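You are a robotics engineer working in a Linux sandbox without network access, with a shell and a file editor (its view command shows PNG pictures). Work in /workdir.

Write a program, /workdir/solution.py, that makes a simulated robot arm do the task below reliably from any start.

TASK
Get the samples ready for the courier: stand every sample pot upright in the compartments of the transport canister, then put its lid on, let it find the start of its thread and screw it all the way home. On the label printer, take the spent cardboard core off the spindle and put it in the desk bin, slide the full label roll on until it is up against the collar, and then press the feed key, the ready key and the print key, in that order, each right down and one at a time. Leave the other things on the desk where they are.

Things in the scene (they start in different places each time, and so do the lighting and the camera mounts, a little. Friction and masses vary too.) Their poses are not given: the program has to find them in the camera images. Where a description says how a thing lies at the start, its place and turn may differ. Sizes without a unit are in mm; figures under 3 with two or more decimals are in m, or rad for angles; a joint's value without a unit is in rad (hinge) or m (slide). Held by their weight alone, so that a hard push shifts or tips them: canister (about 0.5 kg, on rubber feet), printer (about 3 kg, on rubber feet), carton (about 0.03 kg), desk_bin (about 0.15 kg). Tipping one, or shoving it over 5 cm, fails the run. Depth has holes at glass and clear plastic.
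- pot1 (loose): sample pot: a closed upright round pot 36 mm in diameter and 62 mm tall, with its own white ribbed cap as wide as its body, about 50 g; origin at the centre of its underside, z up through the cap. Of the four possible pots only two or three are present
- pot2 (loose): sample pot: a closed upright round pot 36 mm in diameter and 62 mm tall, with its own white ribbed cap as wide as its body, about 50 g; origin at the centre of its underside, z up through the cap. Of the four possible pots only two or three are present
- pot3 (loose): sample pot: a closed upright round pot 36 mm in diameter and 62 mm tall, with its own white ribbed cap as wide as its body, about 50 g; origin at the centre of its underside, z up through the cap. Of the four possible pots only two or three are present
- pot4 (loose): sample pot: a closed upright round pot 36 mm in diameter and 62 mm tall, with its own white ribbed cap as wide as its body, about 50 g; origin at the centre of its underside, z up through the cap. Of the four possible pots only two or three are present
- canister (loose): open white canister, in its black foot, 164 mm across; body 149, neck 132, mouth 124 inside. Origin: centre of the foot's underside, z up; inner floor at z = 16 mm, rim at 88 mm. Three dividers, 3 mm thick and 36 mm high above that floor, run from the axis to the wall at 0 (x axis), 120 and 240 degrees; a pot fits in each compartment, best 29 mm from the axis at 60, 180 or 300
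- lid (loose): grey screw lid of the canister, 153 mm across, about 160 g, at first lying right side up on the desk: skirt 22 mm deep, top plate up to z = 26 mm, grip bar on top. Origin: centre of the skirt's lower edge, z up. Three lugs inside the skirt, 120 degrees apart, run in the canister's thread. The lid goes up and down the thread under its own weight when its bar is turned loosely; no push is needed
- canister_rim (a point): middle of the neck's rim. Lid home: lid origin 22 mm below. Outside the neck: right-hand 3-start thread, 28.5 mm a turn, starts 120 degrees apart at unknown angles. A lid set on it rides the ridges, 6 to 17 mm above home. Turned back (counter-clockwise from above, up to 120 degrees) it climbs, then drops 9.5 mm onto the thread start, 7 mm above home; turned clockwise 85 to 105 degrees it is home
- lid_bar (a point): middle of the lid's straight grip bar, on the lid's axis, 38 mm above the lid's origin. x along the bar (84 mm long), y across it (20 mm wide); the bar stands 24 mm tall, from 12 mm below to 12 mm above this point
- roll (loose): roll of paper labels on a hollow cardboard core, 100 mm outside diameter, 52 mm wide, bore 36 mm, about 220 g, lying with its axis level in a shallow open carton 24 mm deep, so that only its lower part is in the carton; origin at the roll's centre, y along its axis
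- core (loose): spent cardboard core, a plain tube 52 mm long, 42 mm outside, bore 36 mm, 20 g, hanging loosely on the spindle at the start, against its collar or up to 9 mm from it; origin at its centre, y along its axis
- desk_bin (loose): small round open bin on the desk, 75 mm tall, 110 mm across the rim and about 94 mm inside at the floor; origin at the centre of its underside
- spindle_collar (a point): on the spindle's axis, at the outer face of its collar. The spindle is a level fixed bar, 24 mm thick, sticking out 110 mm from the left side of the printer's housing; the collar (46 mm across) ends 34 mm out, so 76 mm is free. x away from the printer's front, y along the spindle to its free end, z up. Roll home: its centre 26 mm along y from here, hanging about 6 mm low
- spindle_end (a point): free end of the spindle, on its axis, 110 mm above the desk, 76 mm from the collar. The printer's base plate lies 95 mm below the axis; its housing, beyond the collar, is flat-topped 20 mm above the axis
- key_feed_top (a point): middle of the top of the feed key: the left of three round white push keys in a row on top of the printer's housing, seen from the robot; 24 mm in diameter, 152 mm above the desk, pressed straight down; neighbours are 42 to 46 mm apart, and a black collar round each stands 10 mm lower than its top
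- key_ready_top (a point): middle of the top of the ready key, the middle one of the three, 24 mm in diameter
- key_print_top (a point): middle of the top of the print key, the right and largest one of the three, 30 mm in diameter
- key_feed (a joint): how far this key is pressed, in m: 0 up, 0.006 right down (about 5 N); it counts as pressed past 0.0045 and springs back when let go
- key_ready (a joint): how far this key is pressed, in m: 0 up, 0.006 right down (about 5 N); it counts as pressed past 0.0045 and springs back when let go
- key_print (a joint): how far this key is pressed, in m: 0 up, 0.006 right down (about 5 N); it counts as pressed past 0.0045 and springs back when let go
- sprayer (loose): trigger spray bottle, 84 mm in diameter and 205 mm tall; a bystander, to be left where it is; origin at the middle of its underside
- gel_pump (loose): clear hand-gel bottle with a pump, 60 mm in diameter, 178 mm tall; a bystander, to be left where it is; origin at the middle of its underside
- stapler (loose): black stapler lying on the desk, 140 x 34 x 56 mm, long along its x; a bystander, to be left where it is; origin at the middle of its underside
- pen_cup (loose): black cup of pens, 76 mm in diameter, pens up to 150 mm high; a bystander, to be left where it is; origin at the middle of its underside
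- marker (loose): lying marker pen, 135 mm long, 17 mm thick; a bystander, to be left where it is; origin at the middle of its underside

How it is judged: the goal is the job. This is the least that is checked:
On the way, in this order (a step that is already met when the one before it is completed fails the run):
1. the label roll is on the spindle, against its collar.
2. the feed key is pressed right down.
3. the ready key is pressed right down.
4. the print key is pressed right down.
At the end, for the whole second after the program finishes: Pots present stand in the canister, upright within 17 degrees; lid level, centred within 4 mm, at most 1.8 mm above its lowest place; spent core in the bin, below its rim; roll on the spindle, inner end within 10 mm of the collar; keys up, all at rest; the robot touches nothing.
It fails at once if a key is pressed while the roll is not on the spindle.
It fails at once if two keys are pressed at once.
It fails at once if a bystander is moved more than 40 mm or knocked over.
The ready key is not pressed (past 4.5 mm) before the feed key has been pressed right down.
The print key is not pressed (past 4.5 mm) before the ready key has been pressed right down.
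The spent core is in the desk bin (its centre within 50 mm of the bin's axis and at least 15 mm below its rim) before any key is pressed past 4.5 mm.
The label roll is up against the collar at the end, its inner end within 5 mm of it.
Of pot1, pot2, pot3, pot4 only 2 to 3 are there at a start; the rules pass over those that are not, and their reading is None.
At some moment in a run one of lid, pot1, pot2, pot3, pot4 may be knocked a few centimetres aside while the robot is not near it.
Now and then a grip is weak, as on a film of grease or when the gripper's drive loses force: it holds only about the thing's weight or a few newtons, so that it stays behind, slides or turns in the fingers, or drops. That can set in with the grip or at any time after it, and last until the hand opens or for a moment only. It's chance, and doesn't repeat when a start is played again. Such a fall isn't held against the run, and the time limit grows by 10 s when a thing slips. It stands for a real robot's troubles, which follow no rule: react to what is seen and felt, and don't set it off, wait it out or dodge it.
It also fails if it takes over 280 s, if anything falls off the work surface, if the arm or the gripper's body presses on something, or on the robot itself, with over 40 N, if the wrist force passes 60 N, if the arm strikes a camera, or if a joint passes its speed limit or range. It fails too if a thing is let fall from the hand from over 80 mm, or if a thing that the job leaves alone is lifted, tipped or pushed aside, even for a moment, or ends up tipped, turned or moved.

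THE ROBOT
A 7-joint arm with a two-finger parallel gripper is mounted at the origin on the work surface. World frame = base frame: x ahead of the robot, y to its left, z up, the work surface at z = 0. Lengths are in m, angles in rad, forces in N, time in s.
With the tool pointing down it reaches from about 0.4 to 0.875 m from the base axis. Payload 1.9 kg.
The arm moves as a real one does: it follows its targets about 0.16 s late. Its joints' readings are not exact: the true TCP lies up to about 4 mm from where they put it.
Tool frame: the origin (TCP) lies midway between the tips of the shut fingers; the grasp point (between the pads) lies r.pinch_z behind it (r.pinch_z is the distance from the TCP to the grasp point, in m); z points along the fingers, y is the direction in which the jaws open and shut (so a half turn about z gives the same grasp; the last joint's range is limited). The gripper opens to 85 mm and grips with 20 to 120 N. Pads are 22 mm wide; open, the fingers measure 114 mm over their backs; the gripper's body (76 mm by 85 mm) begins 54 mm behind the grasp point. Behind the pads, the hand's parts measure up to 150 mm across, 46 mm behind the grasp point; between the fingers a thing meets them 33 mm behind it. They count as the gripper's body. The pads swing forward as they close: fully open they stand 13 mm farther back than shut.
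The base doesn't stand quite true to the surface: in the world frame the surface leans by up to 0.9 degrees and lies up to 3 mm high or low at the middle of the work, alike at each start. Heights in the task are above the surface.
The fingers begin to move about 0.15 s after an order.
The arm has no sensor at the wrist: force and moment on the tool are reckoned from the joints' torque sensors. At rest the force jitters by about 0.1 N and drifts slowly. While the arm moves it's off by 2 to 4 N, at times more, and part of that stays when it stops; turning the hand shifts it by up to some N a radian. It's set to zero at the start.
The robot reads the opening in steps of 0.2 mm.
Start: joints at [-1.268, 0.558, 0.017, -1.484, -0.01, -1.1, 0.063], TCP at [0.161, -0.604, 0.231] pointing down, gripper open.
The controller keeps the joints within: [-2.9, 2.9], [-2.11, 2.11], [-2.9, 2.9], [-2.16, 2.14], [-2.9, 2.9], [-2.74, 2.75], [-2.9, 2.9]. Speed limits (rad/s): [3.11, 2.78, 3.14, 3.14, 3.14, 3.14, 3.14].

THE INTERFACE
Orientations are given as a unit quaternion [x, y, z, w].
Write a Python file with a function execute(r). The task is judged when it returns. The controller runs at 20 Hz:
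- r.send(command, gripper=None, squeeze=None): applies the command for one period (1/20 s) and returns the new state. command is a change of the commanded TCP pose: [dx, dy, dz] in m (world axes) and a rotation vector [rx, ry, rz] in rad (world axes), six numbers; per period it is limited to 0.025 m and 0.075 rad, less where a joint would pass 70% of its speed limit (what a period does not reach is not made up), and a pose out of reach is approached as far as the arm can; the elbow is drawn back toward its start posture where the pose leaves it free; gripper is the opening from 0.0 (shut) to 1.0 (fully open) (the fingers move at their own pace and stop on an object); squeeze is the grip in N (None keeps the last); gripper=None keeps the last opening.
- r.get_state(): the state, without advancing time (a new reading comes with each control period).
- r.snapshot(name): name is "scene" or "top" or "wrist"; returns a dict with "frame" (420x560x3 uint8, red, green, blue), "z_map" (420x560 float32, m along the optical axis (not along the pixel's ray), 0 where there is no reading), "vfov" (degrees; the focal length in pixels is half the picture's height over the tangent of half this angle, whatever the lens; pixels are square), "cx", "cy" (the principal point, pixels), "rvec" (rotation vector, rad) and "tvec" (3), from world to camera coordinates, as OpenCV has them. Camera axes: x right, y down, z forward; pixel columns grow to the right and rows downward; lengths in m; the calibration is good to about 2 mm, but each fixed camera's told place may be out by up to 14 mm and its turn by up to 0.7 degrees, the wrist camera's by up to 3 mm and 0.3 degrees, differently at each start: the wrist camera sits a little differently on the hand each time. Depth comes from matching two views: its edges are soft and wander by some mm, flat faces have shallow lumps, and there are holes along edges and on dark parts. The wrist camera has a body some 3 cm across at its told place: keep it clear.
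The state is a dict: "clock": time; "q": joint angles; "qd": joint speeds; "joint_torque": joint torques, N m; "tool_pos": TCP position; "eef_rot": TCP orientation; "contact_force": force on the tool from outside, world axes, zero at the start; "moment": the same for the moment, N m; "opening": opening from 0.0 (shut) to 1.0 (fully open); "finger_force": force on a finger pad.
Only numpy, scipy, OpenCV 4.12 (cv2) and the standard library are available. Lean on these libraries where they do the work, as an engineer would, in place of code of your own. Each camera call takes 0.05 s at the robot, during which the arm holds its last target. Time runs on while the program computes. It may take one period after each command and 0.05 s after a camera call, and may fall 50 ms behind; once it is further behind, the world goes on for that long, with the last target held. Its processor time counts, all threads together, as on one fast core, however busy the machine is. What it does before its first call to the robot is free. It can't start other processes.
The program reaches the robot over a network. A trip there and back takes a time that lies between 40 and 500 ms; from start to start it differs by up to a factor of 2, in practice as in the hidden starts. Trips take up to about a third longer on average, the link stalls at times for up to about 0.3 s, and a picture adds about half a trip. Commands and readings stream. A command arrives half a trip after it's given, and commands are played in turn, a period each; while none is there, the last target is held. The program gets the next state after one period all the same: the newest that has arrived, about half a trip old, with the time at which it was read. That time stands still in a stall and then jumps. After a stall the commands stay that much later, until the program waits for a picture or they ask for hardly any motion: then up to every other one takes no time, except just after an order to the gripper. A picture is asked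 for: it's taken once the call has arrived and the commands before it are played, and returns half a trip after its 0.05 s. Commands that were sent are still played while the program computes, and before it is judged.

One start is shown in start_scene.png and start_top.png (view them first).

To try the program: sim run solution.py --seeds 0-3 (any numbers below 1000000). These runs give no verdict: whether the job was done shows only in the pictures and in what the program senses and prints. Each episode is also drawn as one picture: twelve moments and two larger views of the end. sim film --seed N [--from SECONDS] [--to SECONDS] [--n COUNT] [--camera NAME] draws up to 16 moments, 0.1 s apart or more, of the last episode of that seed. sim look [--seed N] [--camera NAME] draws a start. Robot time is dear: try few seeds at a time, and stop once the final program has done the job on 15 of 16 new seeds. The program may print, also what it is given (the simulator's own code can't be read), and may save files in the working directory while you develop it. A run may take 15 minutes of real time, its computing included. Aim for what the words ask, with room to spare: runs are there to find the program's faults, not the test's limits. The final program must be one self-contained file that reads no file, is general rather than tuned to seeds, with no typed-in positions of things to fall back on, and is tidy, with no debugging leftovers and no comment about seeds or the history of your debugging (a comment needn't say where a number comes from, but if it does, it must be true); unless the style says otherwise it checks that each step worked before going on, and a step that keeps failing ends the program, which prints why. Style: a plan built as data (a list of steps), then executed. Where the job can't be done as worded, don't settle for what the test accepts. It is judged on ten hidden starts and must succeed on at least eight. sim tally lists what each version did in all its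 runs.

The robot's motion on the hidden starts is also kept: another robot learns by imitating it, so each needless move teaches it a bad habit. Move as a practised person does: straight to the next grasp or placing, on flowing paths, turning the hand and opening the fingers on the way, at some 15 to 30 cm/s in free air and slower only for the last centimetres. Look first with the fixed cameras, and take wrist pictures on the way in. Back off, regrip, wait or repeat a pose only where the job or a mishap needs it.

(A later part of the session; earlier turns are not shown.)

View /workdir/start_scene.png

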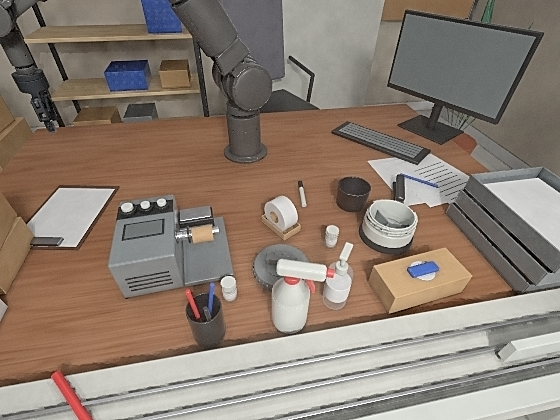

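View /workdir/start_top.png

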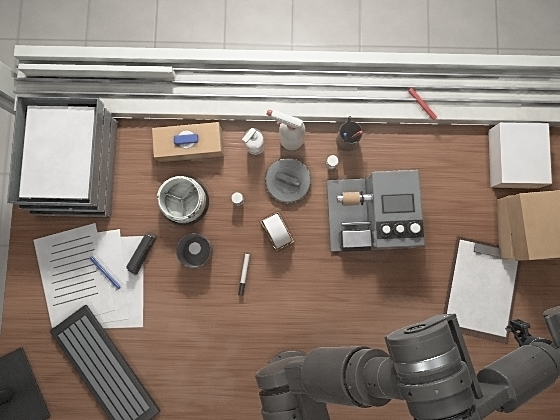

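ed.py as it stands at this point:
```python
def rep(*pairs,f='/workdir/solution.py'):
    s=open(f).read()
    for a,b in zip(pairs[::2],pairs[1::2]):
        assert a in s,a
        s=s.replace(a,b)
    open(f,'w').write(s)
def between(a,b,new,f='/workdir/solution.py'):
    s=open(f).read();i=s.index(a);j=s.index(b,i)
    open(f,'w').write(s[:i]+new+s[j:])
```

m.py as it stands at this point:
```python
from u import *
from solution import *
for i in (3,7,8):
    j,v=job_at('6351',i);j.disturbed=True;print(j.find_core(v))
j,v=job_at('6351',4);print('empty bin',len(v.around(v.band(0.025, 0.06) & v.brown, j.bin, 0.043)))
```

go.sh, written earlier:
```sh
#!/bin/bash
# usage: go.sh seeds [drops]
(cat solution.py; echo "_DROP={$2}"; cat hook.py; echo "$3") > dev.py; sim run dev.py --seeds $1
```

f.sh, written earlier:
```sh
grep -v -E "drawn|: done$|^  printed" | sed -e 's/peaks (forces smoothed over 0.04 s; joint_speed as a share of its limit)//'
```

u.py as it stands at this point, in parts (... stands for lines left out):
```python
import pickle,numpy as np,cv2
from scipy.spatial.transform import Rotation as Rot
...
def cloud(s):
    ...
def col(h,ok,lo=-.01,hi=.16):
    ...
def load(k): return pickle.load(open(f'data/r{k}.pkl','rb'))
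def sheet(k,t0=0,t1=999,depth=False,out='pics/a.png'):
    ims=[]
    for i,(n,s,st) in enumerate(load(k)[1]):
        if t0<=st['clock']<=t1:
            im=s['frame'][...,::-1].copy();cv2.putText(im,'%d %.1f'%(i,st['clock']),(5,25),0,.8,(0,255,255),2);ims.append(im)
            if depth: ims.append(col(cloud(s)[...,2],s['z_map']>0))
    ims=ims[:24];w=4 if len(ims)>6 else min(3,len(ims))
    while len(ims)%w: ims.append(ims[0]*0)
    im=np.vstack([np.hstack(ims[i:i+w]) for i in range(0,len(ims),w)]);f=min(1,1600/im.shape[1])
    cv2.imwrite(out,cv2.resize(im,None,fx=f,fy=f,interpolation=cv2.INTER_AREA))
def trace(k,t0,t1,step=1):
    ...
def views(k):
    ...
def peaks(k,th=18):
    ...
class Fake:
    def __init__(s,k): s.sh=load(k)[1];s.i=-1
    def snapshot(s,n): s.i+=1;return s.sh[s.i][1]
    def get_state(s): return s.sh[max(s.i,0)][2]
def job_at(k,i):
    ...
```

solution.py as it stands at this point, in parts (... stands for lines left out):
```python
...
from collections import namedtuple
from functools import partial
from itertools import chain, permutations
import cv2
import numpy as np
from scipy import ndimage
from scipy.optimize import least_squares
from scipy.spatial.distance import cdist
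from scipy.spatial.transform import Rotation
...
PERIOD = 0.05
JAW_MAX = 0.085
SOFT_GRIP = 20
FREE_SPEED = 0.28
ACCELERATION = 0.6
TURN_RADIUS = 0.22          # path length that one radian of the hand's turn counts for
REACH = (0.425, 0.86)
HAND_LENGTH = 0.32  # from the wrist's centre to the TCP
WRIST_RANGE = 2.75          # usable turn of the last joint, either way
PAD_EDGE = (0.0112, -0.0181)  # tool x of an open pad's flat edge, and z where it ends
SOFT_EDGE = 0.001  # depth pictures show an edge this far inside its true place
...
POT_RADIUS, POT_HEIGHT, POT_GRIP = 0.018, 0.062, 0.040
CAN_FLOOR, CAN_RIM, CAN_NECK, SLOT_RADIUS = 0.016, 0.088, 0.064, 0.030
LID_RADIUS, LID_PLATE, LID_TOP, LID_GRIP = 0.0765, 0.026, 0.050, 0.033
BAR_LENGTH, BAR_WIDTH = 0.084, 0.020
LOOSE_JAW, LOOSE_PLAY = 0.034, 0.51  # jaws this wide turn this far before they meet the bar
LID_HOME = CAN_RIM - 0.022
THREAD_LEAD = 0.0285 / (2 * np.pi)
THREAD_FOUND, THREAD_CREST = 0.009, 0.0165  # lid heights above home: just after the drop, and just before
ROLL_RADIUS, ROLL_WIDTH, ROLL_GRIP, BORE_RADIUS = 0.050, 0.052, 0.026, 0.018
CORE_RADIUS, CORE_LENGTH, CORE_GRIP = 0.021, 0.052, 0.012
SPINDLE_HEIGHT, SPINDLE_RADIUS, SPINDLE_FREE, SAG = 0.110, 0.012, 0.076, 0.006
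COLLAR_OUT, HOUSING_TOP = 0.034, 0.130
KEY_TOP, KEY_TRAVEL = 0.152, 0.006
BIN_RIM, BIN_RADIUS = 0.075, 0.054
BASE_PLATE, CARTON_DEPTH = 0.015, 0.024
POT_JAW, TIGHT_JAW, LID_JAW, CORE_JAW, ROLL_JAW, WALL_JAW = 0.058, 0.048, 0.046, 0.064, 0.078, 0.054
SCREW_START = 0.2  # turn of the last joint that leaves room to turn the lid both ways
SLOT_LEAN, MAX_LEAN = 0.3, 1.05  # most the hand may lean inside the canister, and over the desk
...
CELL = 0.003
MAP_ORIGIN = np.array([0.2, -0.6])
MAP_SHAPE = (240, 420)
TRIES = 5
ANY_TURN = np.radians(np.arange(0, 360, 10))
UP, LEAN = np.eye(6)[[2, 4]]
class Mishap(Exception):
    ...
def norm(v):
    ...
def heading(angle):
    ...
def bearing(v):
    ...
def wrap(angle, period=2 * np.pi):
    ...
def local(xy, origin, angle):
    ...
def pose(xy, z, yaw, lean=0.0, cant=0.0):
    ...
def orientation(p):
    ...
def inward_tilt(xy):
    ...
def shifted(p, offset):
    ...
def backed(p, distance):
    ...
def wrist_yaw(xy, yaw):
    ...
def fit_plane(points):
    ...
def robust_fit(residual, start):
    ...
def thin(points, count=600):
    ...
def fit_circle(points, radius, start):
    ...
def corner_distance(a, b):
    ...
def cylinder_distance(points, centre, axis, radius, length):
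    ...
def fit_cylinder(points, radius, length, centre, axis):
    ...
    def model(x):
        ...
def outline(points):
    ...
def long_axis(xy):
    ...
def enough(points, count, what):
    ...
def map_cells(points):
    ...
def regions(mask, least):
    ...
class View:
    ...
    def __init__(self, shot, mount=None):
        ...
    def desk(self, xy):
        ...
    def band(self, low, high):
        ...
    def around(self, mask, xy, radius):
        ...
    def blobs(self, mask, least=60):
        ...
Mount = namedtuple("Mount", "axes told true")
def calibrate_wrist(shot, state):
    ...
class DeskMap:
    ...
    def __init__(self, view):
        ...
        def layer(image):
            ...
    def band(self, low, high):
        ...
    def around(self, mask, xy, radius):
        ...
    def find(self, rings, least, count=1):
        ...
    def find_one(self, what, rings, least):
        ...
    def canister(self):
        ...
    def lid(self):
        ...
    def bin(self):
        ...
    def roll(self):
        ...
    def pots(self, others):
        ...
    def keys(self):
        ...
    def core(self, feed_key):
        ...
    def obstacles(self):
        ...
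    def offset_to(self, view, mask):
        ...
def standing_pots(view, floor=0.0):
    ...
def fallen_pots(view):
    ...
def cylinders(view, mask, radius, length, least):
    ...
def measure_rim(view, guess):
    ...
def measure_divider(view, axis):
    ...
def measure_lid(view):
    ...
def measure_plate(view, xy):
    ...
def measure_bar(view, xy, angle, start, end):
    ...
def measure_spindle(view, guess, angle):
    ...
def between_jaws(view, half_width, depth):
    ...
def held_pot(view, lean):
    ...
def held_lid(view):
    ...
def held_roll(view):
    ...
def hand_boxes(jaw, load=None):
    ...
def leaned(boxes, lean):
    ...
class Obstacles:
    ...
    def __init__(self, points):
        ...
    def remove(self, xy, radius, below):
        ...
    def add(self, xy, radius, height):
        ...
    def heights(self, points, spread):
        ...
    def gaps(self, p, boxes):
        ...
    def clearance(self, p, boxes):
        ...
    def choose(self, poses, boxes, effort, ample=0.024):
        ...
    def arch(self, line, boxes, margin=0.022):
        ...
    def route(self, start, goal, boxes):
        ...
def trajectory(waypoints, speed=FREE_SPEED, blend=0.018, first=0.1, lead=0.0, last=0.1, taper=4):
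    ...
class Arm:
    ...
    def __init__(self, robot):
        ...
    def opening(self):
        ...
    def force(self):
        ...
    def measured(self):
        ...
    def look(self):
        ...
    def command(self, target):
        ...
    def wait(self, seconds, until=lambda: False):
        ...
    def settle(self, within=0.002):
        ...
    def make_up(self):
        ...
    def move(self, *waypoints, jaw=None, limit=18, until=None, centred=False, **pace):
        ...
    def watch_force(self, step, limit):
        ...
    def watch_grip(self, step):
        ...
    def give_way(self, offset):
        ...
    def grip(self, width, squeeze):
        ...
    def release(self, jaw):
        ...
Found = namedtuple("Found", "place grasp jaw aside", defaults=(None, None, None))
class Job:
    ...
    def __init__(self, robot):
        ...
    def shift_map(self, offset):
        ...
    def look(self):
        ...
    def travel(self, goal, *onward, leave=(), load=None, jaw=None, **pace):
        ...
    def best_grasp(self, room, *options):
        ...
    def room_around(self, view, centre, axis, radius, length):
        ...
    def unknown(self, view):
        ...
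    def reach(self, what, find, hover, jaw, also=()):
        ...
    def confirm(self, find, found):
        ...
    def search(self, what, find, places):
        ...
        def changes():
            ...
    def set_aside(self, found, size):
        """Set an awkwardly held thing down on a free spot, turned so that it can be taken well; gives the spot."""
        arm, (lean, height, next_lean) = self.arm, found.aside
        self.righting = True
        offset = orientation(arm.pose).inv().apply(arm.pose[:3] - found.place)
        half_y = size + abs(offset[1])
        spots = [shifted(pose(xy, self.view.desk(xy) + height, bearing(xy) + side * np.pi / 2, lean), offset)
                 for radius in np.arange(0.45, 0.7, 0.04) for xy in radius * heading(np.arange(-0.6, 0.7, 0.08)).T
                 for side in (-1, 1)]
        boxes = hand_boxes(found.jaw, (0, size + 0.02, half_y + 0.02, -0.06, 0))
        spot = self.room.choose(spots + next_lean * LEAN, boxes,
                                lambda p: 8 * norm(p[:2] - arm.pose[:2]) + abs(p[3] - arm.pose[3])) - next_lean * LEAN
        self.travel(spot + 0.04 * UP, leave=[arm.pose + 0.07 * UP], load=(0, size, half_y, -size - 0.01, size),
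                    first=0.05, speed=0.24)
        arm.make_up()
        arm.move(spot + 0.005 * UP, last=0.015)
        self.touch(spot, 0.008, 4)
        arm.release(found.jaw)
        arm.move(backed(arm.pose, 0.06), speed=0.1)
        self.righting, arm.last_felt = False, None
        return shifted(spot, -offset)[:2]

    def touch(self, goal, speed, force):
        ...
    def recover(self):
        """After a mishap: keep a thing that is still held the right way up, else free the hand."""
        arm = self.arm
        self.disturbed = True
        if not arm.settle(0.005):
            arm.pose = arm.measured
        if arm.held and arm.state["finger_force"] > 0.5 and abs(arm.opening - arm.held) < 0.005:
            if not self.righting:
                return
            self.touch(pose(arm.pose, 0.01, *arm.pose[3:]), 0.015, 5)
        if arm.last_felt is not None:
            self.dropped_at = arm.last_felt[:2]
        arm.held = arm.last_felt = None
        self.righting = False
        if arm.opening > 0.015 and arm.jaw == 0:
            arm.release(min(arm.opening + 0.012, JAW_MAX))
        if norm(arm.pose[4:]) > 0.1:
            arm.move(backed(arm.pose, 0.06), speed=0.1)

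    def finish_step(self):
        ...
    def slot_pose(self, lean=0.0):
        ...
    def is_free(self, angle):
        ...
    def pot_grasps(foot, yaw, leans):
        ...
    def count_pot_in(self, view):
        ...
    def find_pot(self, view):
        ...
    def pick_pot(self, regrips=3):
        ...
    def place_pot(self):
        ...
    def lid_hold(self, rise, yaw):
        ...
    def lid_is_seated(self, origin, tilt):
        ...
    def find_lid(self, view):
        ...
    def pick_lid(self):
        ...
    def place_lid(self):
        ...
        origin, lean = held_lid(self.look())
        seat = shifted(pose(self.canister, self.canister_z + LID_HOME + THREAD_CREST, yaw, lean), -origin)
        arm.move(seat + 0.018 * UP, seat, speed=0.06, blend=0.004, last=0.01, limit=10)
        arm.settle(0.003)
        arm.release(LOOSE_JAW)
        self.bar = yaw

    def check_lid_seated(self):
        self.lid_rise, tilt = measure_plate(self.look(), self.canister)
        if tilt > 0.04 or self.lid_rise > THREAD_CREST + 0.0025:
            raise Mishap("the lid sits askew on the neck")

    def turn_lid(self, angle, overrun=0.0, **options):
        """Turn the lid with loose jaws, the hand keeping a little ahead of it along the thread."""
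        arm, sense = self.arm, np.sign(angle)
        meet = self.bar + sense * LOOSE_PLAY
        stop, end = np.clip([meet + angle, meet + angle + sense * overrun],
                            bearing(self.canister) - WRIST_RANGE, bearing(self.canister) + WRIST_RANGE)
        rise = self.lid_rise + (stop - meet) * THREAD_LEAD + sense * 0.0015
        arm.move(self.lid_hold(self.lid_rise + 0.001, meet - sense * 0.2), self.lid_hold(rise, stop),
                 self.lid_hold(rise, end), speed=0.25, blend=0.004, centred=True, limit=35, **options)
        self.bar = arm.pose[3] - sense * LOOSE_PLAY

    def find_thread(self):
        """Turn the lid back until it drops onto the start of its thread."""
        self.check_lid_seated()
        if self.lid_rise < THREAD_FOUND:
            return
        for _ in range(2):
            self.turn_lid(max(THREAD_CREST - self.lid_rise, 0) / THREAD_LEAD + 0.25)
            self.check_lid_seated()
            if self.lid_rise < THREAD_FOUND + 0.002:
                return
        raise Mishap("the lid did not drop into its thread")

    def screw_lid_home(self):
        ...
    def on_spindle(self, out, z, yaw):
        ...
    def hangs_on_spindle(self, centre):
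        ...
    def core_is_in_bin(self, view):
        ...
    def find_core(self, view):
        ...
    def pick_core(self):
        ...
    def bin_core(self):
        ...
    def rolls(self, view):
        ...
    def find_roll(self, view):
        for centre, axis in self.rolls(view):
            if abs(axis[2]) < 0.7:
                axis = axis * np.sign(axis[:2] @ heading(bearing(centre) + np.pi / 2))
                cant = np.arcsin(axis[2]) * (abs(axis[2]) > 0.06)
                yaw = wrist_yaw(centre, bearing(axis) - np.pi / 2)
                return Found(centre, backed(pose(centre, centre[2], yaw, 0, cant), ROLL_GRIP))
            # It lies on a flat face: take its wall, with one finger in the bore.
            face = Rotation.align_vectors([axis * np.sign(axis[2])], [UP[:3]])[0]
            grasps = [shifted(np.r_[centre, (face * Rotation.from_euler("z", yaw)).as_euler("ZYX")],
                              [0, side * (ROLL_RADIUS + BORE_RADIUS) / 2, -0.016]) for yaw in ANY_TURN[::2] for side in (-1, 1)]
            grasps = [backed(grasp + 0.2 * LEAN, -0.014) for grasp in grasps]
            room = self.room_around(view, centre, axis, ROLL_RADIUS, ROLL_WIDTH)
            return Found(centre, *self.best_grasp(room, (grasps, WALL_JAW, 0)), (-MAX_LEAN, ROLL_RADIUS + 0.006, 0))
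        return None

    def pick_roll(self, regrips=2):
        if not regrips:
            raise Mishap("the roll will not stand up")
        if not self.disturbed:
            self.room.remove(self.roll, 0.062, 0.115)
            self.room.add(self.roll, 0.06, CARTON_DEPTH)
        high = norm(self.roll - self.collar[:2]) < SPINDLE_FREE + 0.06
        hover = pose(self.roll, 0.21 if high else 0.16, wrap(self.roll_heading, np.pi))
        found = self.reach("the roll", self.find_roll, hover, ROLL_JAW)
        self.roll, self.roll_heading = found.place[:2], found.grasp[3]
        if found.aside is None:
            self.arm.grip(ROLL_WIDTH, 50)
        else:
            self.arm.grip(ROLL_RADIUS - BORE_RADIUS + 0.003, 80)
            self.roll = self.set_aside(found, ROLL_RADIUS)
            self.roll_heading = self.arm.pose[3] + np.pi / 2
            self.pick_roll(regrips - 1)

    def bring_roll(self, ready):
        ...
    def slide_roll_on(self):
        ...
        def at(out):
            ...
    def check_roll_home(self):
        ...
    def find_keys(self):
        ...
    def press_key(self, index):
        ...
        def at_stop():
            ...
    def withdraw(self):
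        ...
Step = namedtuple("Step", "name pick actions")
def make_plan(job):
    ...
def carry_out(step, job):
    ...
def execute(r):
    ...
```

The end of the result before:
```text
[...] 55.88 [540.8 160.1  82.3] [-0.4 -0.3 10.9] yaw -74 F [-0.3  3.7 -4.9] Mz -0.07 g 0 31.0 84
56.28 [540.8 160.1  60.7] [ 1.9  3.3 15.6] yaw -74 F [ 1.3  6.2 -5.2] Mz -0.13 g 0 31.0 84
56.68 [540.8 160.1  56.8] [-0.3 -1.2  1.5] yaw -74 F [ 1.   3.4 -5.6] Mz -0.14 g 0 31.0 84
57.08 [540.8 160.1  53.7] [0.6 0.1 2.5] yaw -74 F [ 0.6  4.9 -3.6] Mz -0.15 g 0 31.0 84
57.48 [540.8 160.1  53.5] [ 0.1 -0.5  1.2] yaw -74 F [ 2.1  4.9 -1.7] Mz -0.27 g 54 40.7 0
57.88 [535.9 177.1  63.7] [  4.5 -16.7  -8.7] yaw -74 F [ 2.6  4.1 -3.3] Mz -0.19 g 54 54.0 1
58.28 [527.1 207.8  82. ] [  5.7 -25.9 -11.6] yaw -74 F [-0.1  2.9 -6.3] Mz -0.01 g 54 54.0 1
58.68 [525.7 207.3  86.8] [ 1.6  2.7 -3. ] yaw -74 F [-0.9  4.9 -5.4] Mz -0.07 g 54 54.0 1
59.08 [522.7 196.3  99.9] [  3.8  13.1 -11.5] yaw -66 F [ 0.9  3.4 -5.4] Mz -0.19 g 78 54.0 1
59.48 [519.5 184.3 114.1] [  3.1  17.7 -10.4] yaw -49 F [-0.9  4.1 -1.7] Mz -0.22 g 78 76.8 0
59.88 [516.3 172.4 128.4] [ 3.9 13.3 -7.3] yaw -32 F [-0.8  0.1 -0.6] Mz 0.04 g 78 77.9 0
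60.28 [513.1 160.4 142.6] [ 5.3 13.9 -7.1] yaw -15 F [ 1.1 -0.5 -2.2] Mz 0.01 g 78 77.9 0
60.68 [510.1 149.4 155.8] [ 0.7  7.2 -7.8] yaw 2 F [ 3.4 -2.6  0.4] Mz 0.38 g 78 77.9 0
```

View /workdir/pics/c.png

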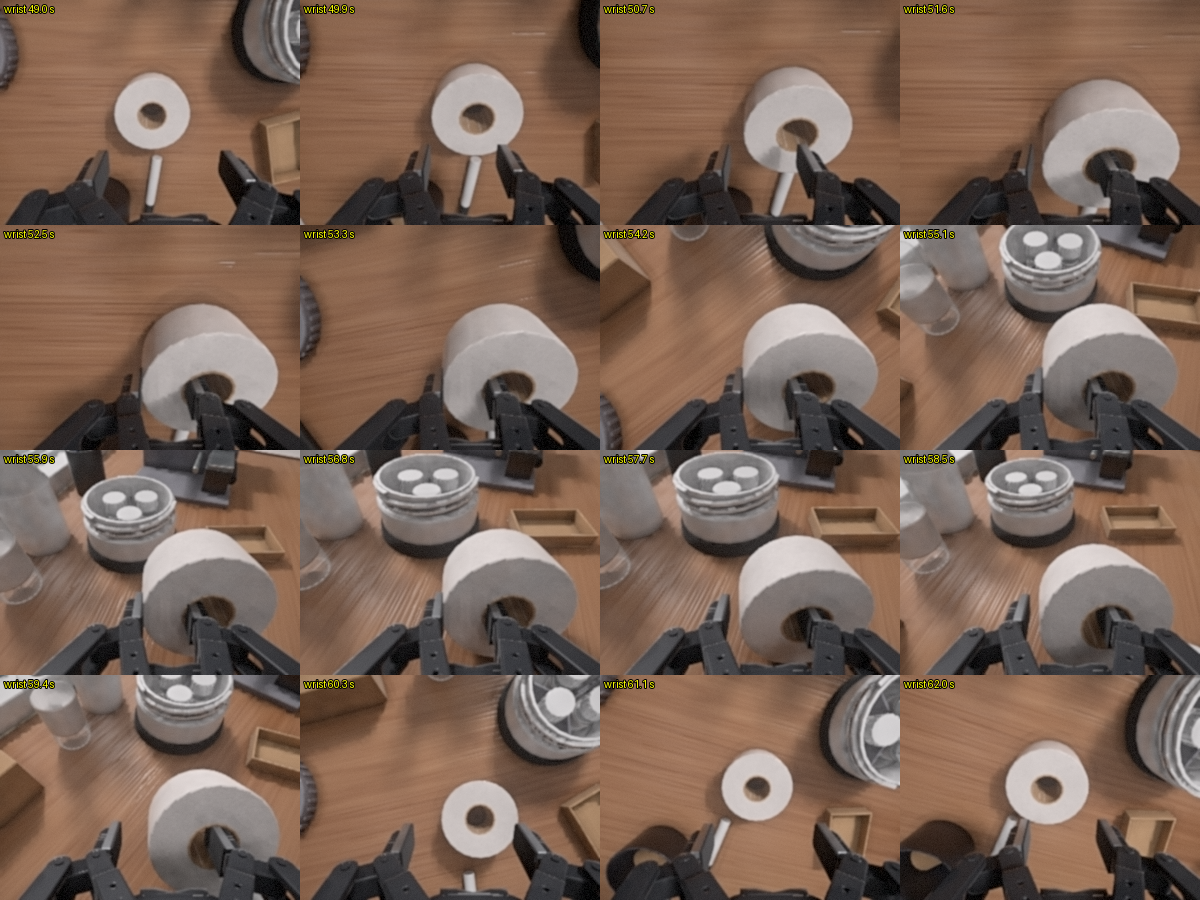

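```bash
cd /workdir; python3 - <<'E'
from ed import *
rep('''        arm.move(backed(arm.pose, 0.06), speed=0.1)
        self.righting, arm''','''        if found.jaw == WALL_JAW:  # sink and draw out level, or the finger hooks the roll
            sunk = arm.pose - 0.009 * UP
            arm.move(sunk, sunk - pose(0.05 * heading(sunk[3]), 0, 0), speed=0.04, blend=0.003)
        else:
            arm.move(backed(arm.pose, 0.06), speed=0.1)
        self.righting, arm''',"grasp + 0.2 * LEAN, -0.014","grasp + 0.26 * LEAN, -0.011","ROLL_RADIUS - BORE_RADIUS + 0.003","ROLL_RADIUS - BORE_RADIUS + 0.002",
'''            self.roll_heading = self.arm.pose[3] + np.pi / 2
''','''            self.roll_heading = self.arm.pose[3] + np.pi / 2
            self.arm.move(self.arm.pose + 0.08 * UP)
''')
E
./go.sh 13 "" "_ONLY=['pot','core','roll']
$(cat part.txt flat.txt)"  | ./f.sh; ./go.sh 20-27 | ./f.sh
```

```text
seed 13: ran (169.12 s, 2.89 s of it while the program computed)
  : {'wrist_N': 13.11, 'joint_speed': 0.57}
     22.0 s  stand pot 3 in the canister: it slipped out of the fingers
     48.1 s  slide the roll onto the spindle: test: tipped over
     78.3 s  slide the roll onto the spindle: the roll will not stand up
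    108.8 s  slide the roll onto the spindle: the roll will not stand up
    137.9 s  slide the roll onto the spindle: the roll will not stand up
    167.7 s  slide the roll onto the spindle: the roll will not stand up
    Stopped: could not slide the roll onto the spindle in 5 tries: the roll will not stand up
    rec 6410
    weak 89 [(21.44, 4.0, 40), (34.33, 9.4, 98), (34.88, 9.4, 100), (35.42, 9.4, 121), (35.98, 9.4, 129), (36.52, 9.4, 128), (37.08, 9.4, 127), (37.86, 9.4, 124), (38.41, 9.4, 55)]
1 run
seed 20: ran (63.41 s, 0.16 s of it while the program computed)
  : {'wrist_N': 20.68, 'joint_speed': 0.34}
          gap 0.001
    The job is done.
    rec 6549
seed 21: ran (67.88 s, 0.17 s of it while the program computed)
  : {'wrist_N': 23.77, 'joint_speed': 0.35}
          gap 0.0002
    The job is done.
    rec 0725
seed 22: ran (64.51 s, 0.17 s of it while the program computed)
  : {'wrist_N': 22.79, 'joint_speed': 0.37}
          gap 0.0002
    The job is done.
    rec 2704
seed 23: ran (62.52 s, 0.32 s of it while the program computed)
  : {'wrist_N': 30.41, 'joint_speed': 0.39}
     25.5 s  screw the lid on: the lid sits askew on the neck
          gap 0.0011
    The job is done.
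    rec 5300
seed 24: ran (60.82 s, 0.11 s of it while the program computed)
  : {'wrist_N': 19.31, 'joint_speed': 0.37}
          gap 0.0
    The job is done.
    rec 3022
seed 25: ran (66.4 s, 0.1 s of it while the program computed)
  : {'wrist_N': 15.12, 'joint_speed': 0.31}
          gap 0.0012
    The job is done.
    rec 6008
seed 26: ran (71.4 s, 0.17 s of it while the program computed)
  : {'wrist_N': 29.46, 'joint_speed': 0.35}
      6.1 s  stand pot 1 in the canister: it slipped out of the fingers
          gap -0.0001
    The job is done.
    rec 3251
    weak 6 [(5.51, 1.6, 41), (5.56, 1.1, 42), (5.61, 1.1, 42), (5.66, 1.0, 44), (5.71, 0.8, 49), (5.76, 0.4, 55)]
seed 27: ran (61.11 s, 0.16 s of it while the program computed)
  : {'wrist_N': 15.55, 'joint_speed': 0.36}
          gap 0.0005
    The job is done.
    rec 9126
    weak 3 [(47.54, 8.1, 79), (47.59, 4.7, 79), (47.64, 4.3, 81)]
8 run
```

```bash
cd /workdir; sim film --seed 13 --from 59.5 --to 65.5 --n 16 --camera wrist; cp $(ls -t pics/part*_13.png|head -1) pics/c.png; cat > m.py <<'E'
from u import *
from solution import *
sheet('5300',17,28);trace('5300',23.6,25.7,2);m,V=views('5300')
c=measure_rim(V[6],load('5300')[1][6][2]['tool_pos'][:2]);print(c,[measure_rim(V[i],c) for i in(3,4,7)],held_lid(V[9]),measure_plate(V[10],c),measure_lid(V[11]))
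E
python3 m.py
```

View /workdir/pics/c.png

```text
picture: /workdir/pics/part_5_13.png
23.62 [565.2  67.7 143. ] [ 5.1 28.9  4.3] yaw -22 F [-3.1  7.4 -0.5] Mz 1.02 g 0 18.9 41
23.73 [563.9  56.4 143. ] [ 5.1 28.7  4.5] yaw -15 F [-4.5  7.3 -3.6] Mz 1.15 g 0 18.9 41
23.82 [562.8  47.  143. ] [ 4.9 26.3  4.4] yaw -9 F [-5.5  5.2 -2.1] Mz 1.16 g 0 18.9 41
23.93 [562.1  40.2 142.9] [ 4.4 21.8  4.6] yaw -2 F [-5.7  5.5 -1.4] Mz 1.09 g 0 18.9 41
24.02 [561.6  35.5 142.7] [ 3.8 16.6  4.8] yaw 3 F [-7.1  7.6 -2.3] Mz 1.29 g 0 18.9 41
24.12 [561.2  32.4 142.4] [ 3.4 11.9  4.9] yaw 7 F [-8.   6.1 -0.8] Mz 1.33 g 0 18.9 41
24.23 [561.1  31.2 142.4] [3.1 8.3 4.9] yaw 10 F [-6.9  7.2 -1. ] Mz 1.07 g 0 18.9 41
24.49 [561.4  31.3 139.5] [3.  1.7 7.4] yaw 14 F [-7.6  5.1 -3.1] Mz 1.22 g 0 18.9 41
24.59 [562.1  31.4 133.7] [ 1.3 -0.6 12.4] yaw 15 F [-7.5  5.9 -2.5] Mz 1.11 g 0 18.9 41
24.69 [562.3  31.5 127.8] [ 1.3 -2.6 17. ] yaw 14 F [-7.1  5.5  0.1] Mz 1.05 g 0 18.9 41
24.79 [562.3  31.5 123. ] [ 1.3 -2.7 16.5] yaw 14 F [-9.   6.8 -1.2] Mz 1.34 g 0 18.9 41
24.89 [562.3  31.5 119.7] [ 1.  -1.8 12.5] yaw 14 F [-8.3  6.2 -1.1] Mz 1.25 g 0 18.9 41
24.99 [562.3  31.5 117.5] [ 0.7 -0.9  8.6] yaw 15 F [-8.   6.1 -0.8] Mz 1.21 g 0 18.9 41
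25.09 [562.3  31.5 116. ] [ 0.3 -0.5  5.9] yaw 15 F [-8.7  5.7 -0.4] Mz 1.33 g 0 18.9 41
25.19 [562.3  31.5 115.4] [-0.4 -0.4  3.8] yaw 15 F [-7.4  5.1 -1. ] Mz 1.12 g 0 18.9 41
25.29 [562.3  31.5 115.4] [-1.3 -0.4  1.7] yaw 15 F [-6.1  4.6 -0.9] Mz 1.05 g 34 18.9 41
25.39 [562.3  31.5 115.4] [-1.9 -0.5  0.5] yaw 15 F [-3.3  4.9  4.7] Mz 1.01 g 34 18.9 42
25.49 [562.3  31.5 115.4] [-3.6 -0.6 -0.6] yaw 15 F [-7.7  6.8  2. ] Mz 1.18 g 34 28.3 0
[0.5621 0.0314] [array([0.5626, 0.0309]), array([0.5622, 0.0307]), array([0.5614, 0.0317])] (array([-0.0013,  0.    ,  0.034 ]), np.float64(-0.0)) (np.float64(0.011735245984146155), np.float64(0.08461553156600614)) (array([0.5623, 0.0308, 0.0774]), array([[ 0.9981, -0.0001, -0.0609],
       [-0.0001,  1.    , -0.0017],
       [ 0.0609,  0.0017,  0.9981]]), np.float64(0.25380968814707316))
```

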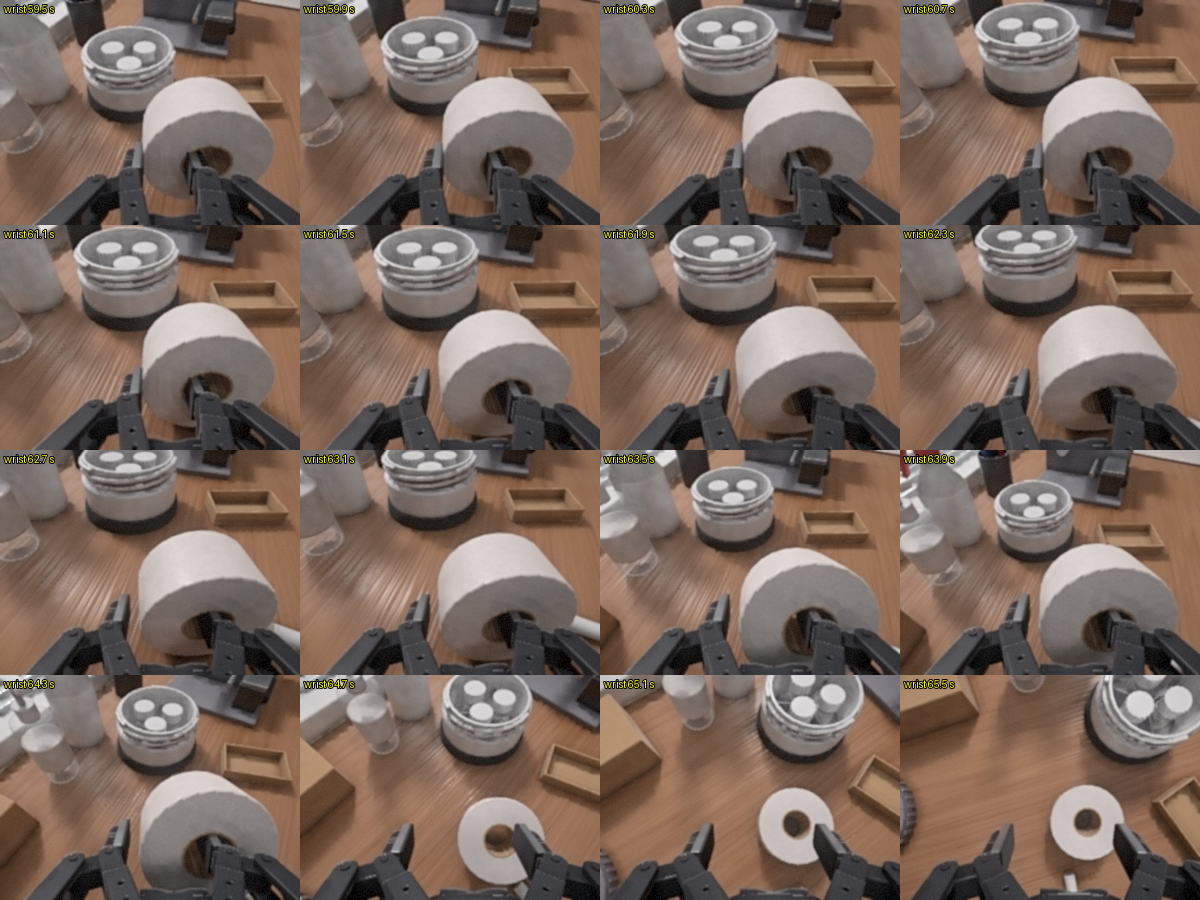

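```bash
cd /workdir; python3 - <<'E'
from ed import *
rep("/ 2, -0.016]) for yaw","/ 2, -0.02]) for yaw","0.26 * LEAN, -0.011","0.26 * LEAN, -0.006","arm.pose - 0.009 * UP","arm.pose - 0.011 * UP")
between("    def check_lid_seated","    def turn_lid",'''    def lid_is_level(self):
        """Measure the lid on the neck. It tilts a little while only some of its lugs have dropped."""
        rise, tilt = measure_plate(self.look(), self.canister)
        if tilt > 0.11 or rise > THREAD_CREST + 0.0025:
            raise Mishap("the lid sits askew on the neck")
        self.lid_rise = rise if tilt < 0.03 else min(rise + 0.05 * tilt, THREAD_CREST)
        return tilt < 0.03

''')
rep('''        self.check_lid_seated()
        if self.lid_rise < THREAD_FOUND:''','''        if self.lid_is_level() and self.lid_rise < THREAD_FOUND:''',
'''            self.check_lid_seated()
            if self.lid_rise <''','''            if self.lid_is_level() and self.lid_rise <''',
'''        self.check_lid_seated()
        if self.lid_rise > 0.001:''','''        if not self.lid_is_level() or self.lid_rise > 0.001:''')
E
./go.sh 13,5 "" "_ONLY=['pot','core','roll'];TRIES=2
$(cat part.txt flat.txt)"  | ./f.sh
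cat > m.py <<'E'
from u import *
ims=[]
for k in('6549','0725','2704','6008'):
    L=load(k)[0];t=np.array([l[2]['clock'] for l in L]);P=np.array([l[2]['tool_pos'] for l in L]);X=Rot.from_quat([l[2]['eef_rot'] for l in L]).apply([1,0,0]);yaw=np.unwrap(np.arctan2(X[:,1],X[:,0]));o=np.array([l[2]['opening'] for l in L])
    _,i=np.unique(t,return_index=True);t,P,yaw,o=t[i],P[i],yaw[i],o[i];v=np.linalg.norm(np.gradient(P,t,axis=0),axis=1)
    im=np.full((360,1900,3),255,np.uint8)
    for y,c in((P[:,2]*1200,(255,0,0)),(v*1000,(0,0,255)),(yaw*50+180,(0,160,0)),(o*40,(0,0,0))): cv2.polylines(im,[np.c_[t*20,350-y].astype('i4')],False,c,1,cv2.LINE_AA)
    cv2.polylines(im,[np.c_[1620-P[:,1]*450,400-P[:,0]*450].astype('i4')],False,(0,0,0),1,cv2.LINE_AA);ims.append(im)
cv2.imwrite('pics/a.png',np.vstack(ims))
E
python3 m.py
```

View /workdir/pics/a.png

```text
seed 13: ran (78.91 s, 0.88 s of it while the program computed)
  : {'wrist_N': 22.57, 'joint_speed': 0.68}
     44.5 s  slide the roll onto the spindle: test: tipped over
     77.5 s  slide the roll onto the spindle: the roll will not stand up
    Stopped: could not slide the roll onto the spindle in 2 tries: the roll will not stand up
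    rec 6410
seed 5: ran (40.91 s, 0.17 s of it while the program computed)
  : {'wrist_N': 23.98, 'joint_speed': 0.32}
     32.7 s  slide the roll onto the spindle: it slipped out of the fingers
          gap 0.0007
    The job is done.
    rec 4387
    weak 2 [(32.39, 11.9, 87), (32.44, 5.1, 95)]
2 run
```

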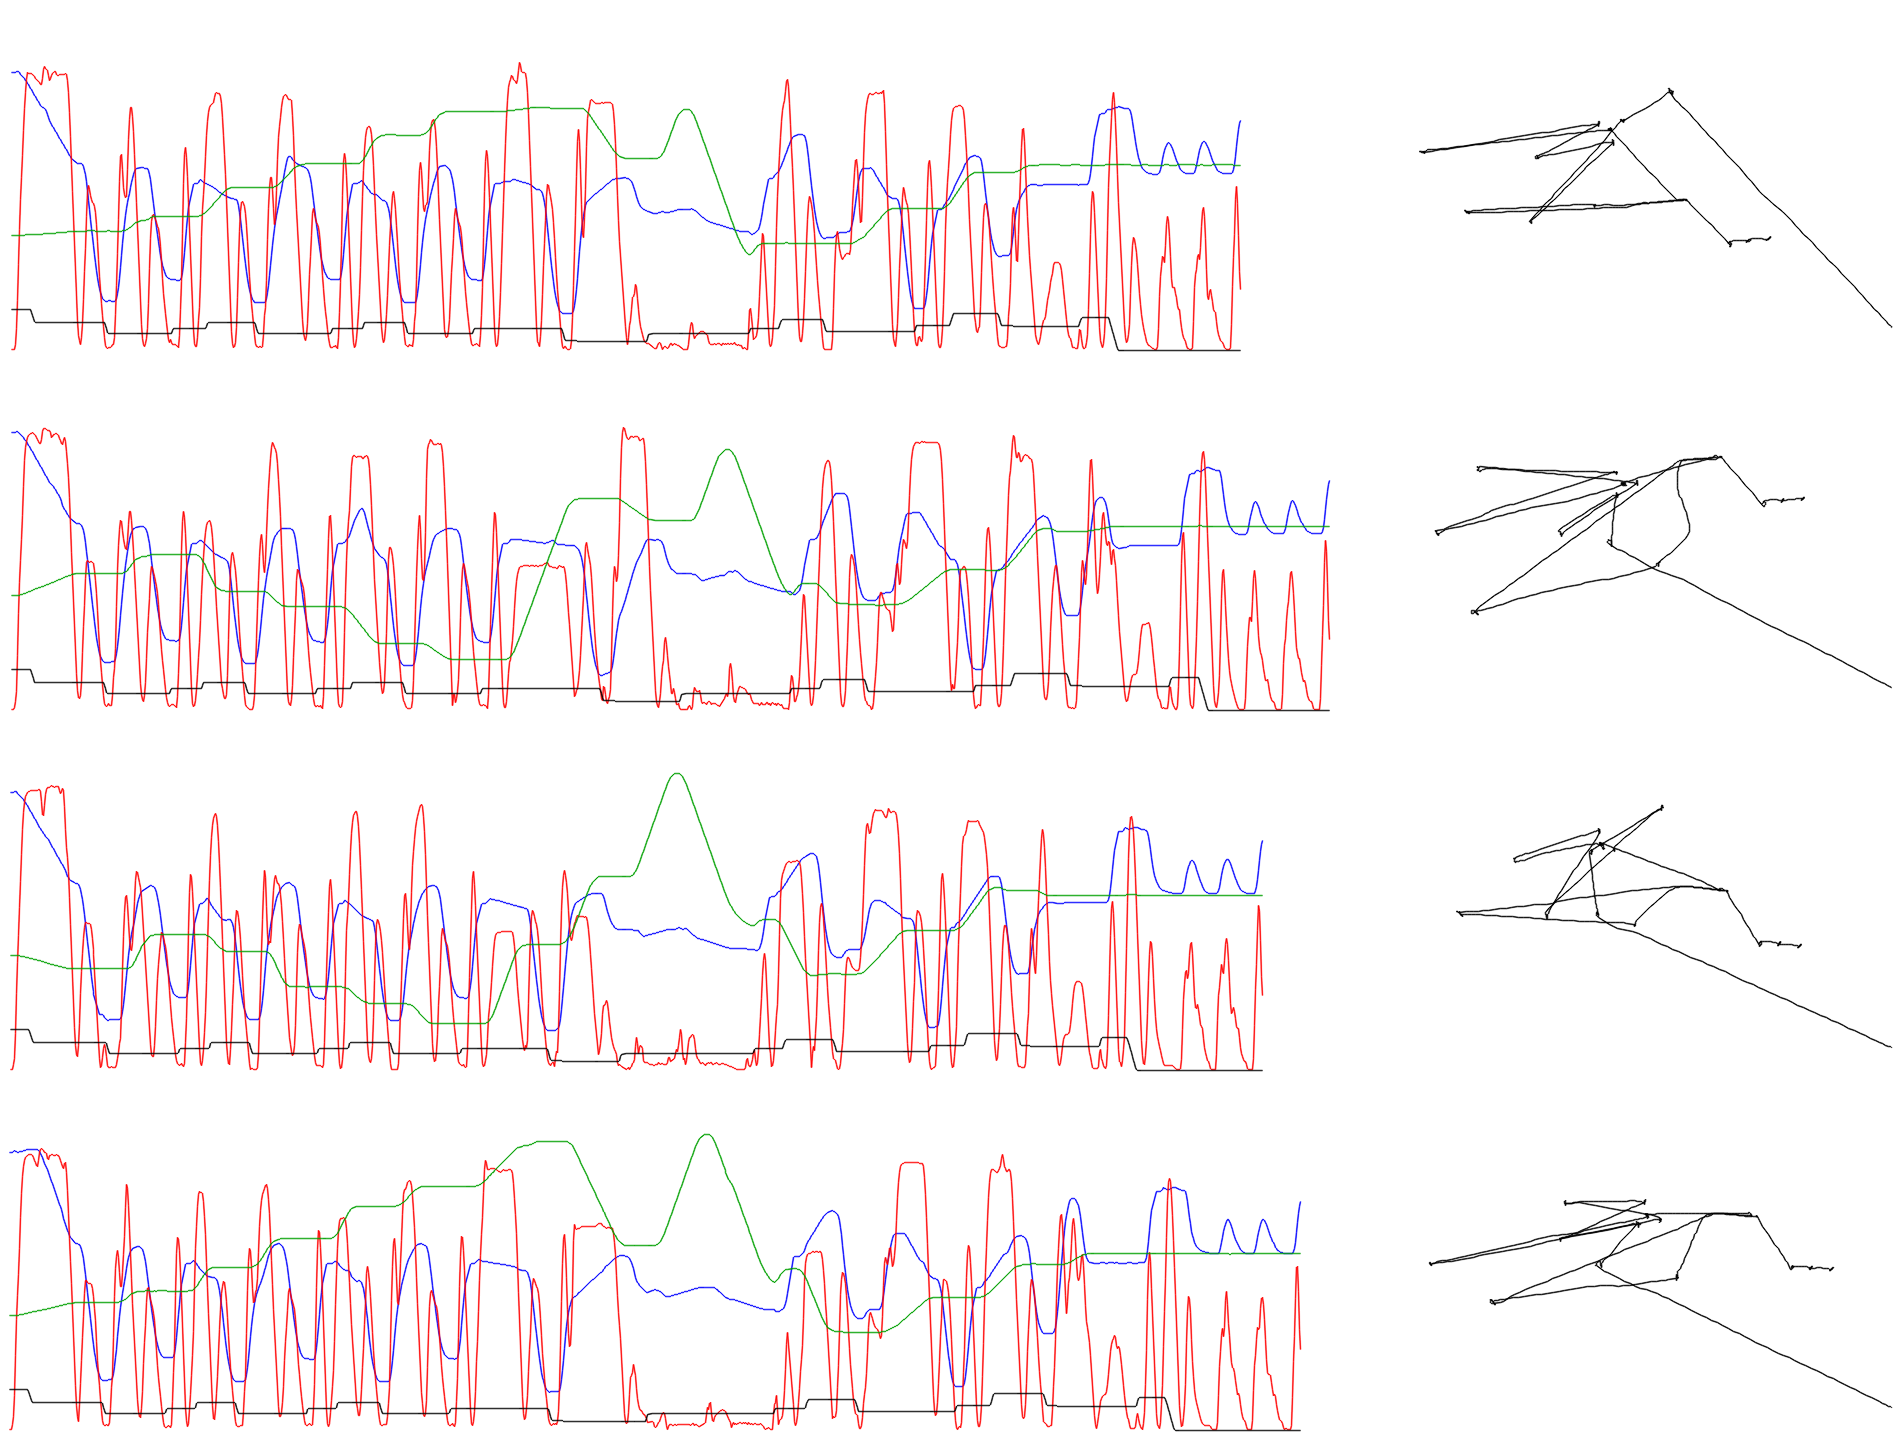

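```bash
cd /workdir; sim film --seed 13 --from 53 --to 62 --n 16 --camera wrist; cp $(ls -t pics/part*_13.png|head -1) pics/c.png; python3 -c "
from u import *
trace('6410',55,61,5)
for l in load('6410')[0]:
  if 56.5<l[2]['clock']<56.6: print(l[2]['q'],Rot.from_quat(l[2]['eef_rot']).as_euler('ZYX'))"; sim film --seed 13 --from 56 --to 60 --n 4 --camera scene; cp $(ls -t pics/part*_13.png|head -1) pics/b.png
```

View /workdir/pics/c.png

View /workdir/pics/b.png

```text
picture: /workdir/pics/part_6_13.png
55.02 [535.5 175.4  99.5] [-4.4  3.1  2.3] yaw -60 F [ 0.2  4.9 -3.4] Mz -0.28 g 0 29.2 71
55.27 [537.3 171.7  98. ] [-4.6  4.4  2. ] yaw -66 F [ 0.4  3.  -5.8] Mz -0.16 g 0 29.2 71
55.52 [537.8 170.8  97.7] [-1.2  1.2  5.1] yaw -72 F [-0.5  4.3 -5.9] Mz -0.03 g 0 29.2 71
55.77 [537.8 170.8  97. ] [-0.4 -0.2  3.1] yaw -74 F [ 0.1  4.8 -5.1] Mz -0.08 g 0 29.2 71
56.02 [537.8 170.8  77.6] [ 0.9  0.7 19.4] yaw -74 F [ 1.   3.9 -5.8] Mz -0.14 g 0 29.2 71
56.27 [537.8 170.8  66. ] [ 1.5  3.  18.2] yaw -74 F [ 1.4  5.9 -4.5] Mz -0.20 g 0 29.2 71
56.52 [537.8 170.8  62.5] [0.4 0.5 6.5] yaw -74 F [ 0.6  5.1 -4.8] Mz -0.13 g 0 29.2 71
56.77 [537.8 170.8  60.6] [-0.3 -1.3  0.9] yaw -74 F [ 0.6  3.7 -5.9] Mz -0.12 g 0 29.2 71
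57.02 [537.8 170.8  58.6] [0.8 0.1 1.9] yaw -74 F [ 0.6  3.9 -3.5] Mz -0.11 g 0 29.2 71
57.27 [537.8 170.8  57.7] [ 0.3 -0.1  1.8] yaw -74 F [ 1.5  4.  -3.4] Mz -0.18 g 54 29.2 71
57.52 [537.8 170.8  57.7] [ 0.1 -0.5  1.1] yaw -74 F [ 2.4  4.7 -1.6] Mz -0.20 g 54 38.9 1
57.77 [537.8 170.8  53. ] [ 0.1 -0.4  5.7] yaw -74 F [ 2.1  4.8 -3. ] Mz -0.23 g 54 54.0 0
58.02 [536.2 176.   46.7] [ 1.7 -5.3  8.8] yaw -74 F [ 0.5  4.2 -3.3] Mz -0.11 g 54 54.0 0
58.27 [533.5 185.6  46.7] [  1.4 -12.6   3. ] yaw -74 F [ 1.3  3.2 -1.7] Mz -0.12 g 54 54.0 0
58.52 [530.7 195.2  46.7] [  1.2 -13.9  -0.4] yaw -74 F [ 0.9  4.1 -4.4] Mz -0.11 g 54 54.0 1
58.77 [528.  204.8  46.7] [  2.7 -12.6   0.1] yaw -74 F [ 1.3  3.3 -4.9] Mz -0.14 g 54 54.0 1
59.02 [525.2 214.4  46.7] [  3.3 -12.2   0.8] yaw -74 F [ 2.8  3.1 -4.1] Mz -0.25 g 54 54.0 1
59.27 [523.9 218.8  49.5] [ 2.2 -7.4 -2. ] yaw -74 F [ 1.2  3.6 -4.7] Mz -0.14 g 54 54.0 1
59.52 [523.9 218.8  81.5] [  0.5  -1.2 -31.6] yaw -74 F [ 0.2  5.3 -6.3] Mz -0.13 g 54 54.0 1
59.77 [523.9 218.8 120.3] [  2.5   3.5 -42.3] yaw -74 F [ 1.1  4.9 -5.3] Mz -0.11 g 54 54.0 1
60.02 [523.9 218.4 126.8] [  0.1   3.5 -10.9] yaw -74 F [ 2.   5.9 -3. ] Mz -0.25 g 54 54.0 0
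60.27 [523.  214.3 128.7] [ 0.2  3.1 -0.7] yaw -73 F [ 0.4  4.8 -5.5] Mz -0.15 g 54 54.0 0
60.52 [521.4 206.1 132.4] [ 1.9  7.4 -4.4] yaw -69 F [ 0.6  5.3 -3.4] Mz -0.16 g 54 54.0 0
60.77 [519.6 197.4 136.3] [ 2.7  9.3 -4. ] yaw -59 F [-0.1  3.4 -1.9] Mz -0.14 g 78 54.0 0
[ 1.1729  1.2954 -0.6868 -1.5257 -0.2802 -1.003   2.2581] [-1.2925 -1.0493 -3.1397]
[ 1.1705  1.2954 -0.6812 -1.5269 -0.2862 -1.0025  2.2644] [-1.2916 -1.0501 -3.1408]
picture: /workdir/pics/part_7_13.png
```

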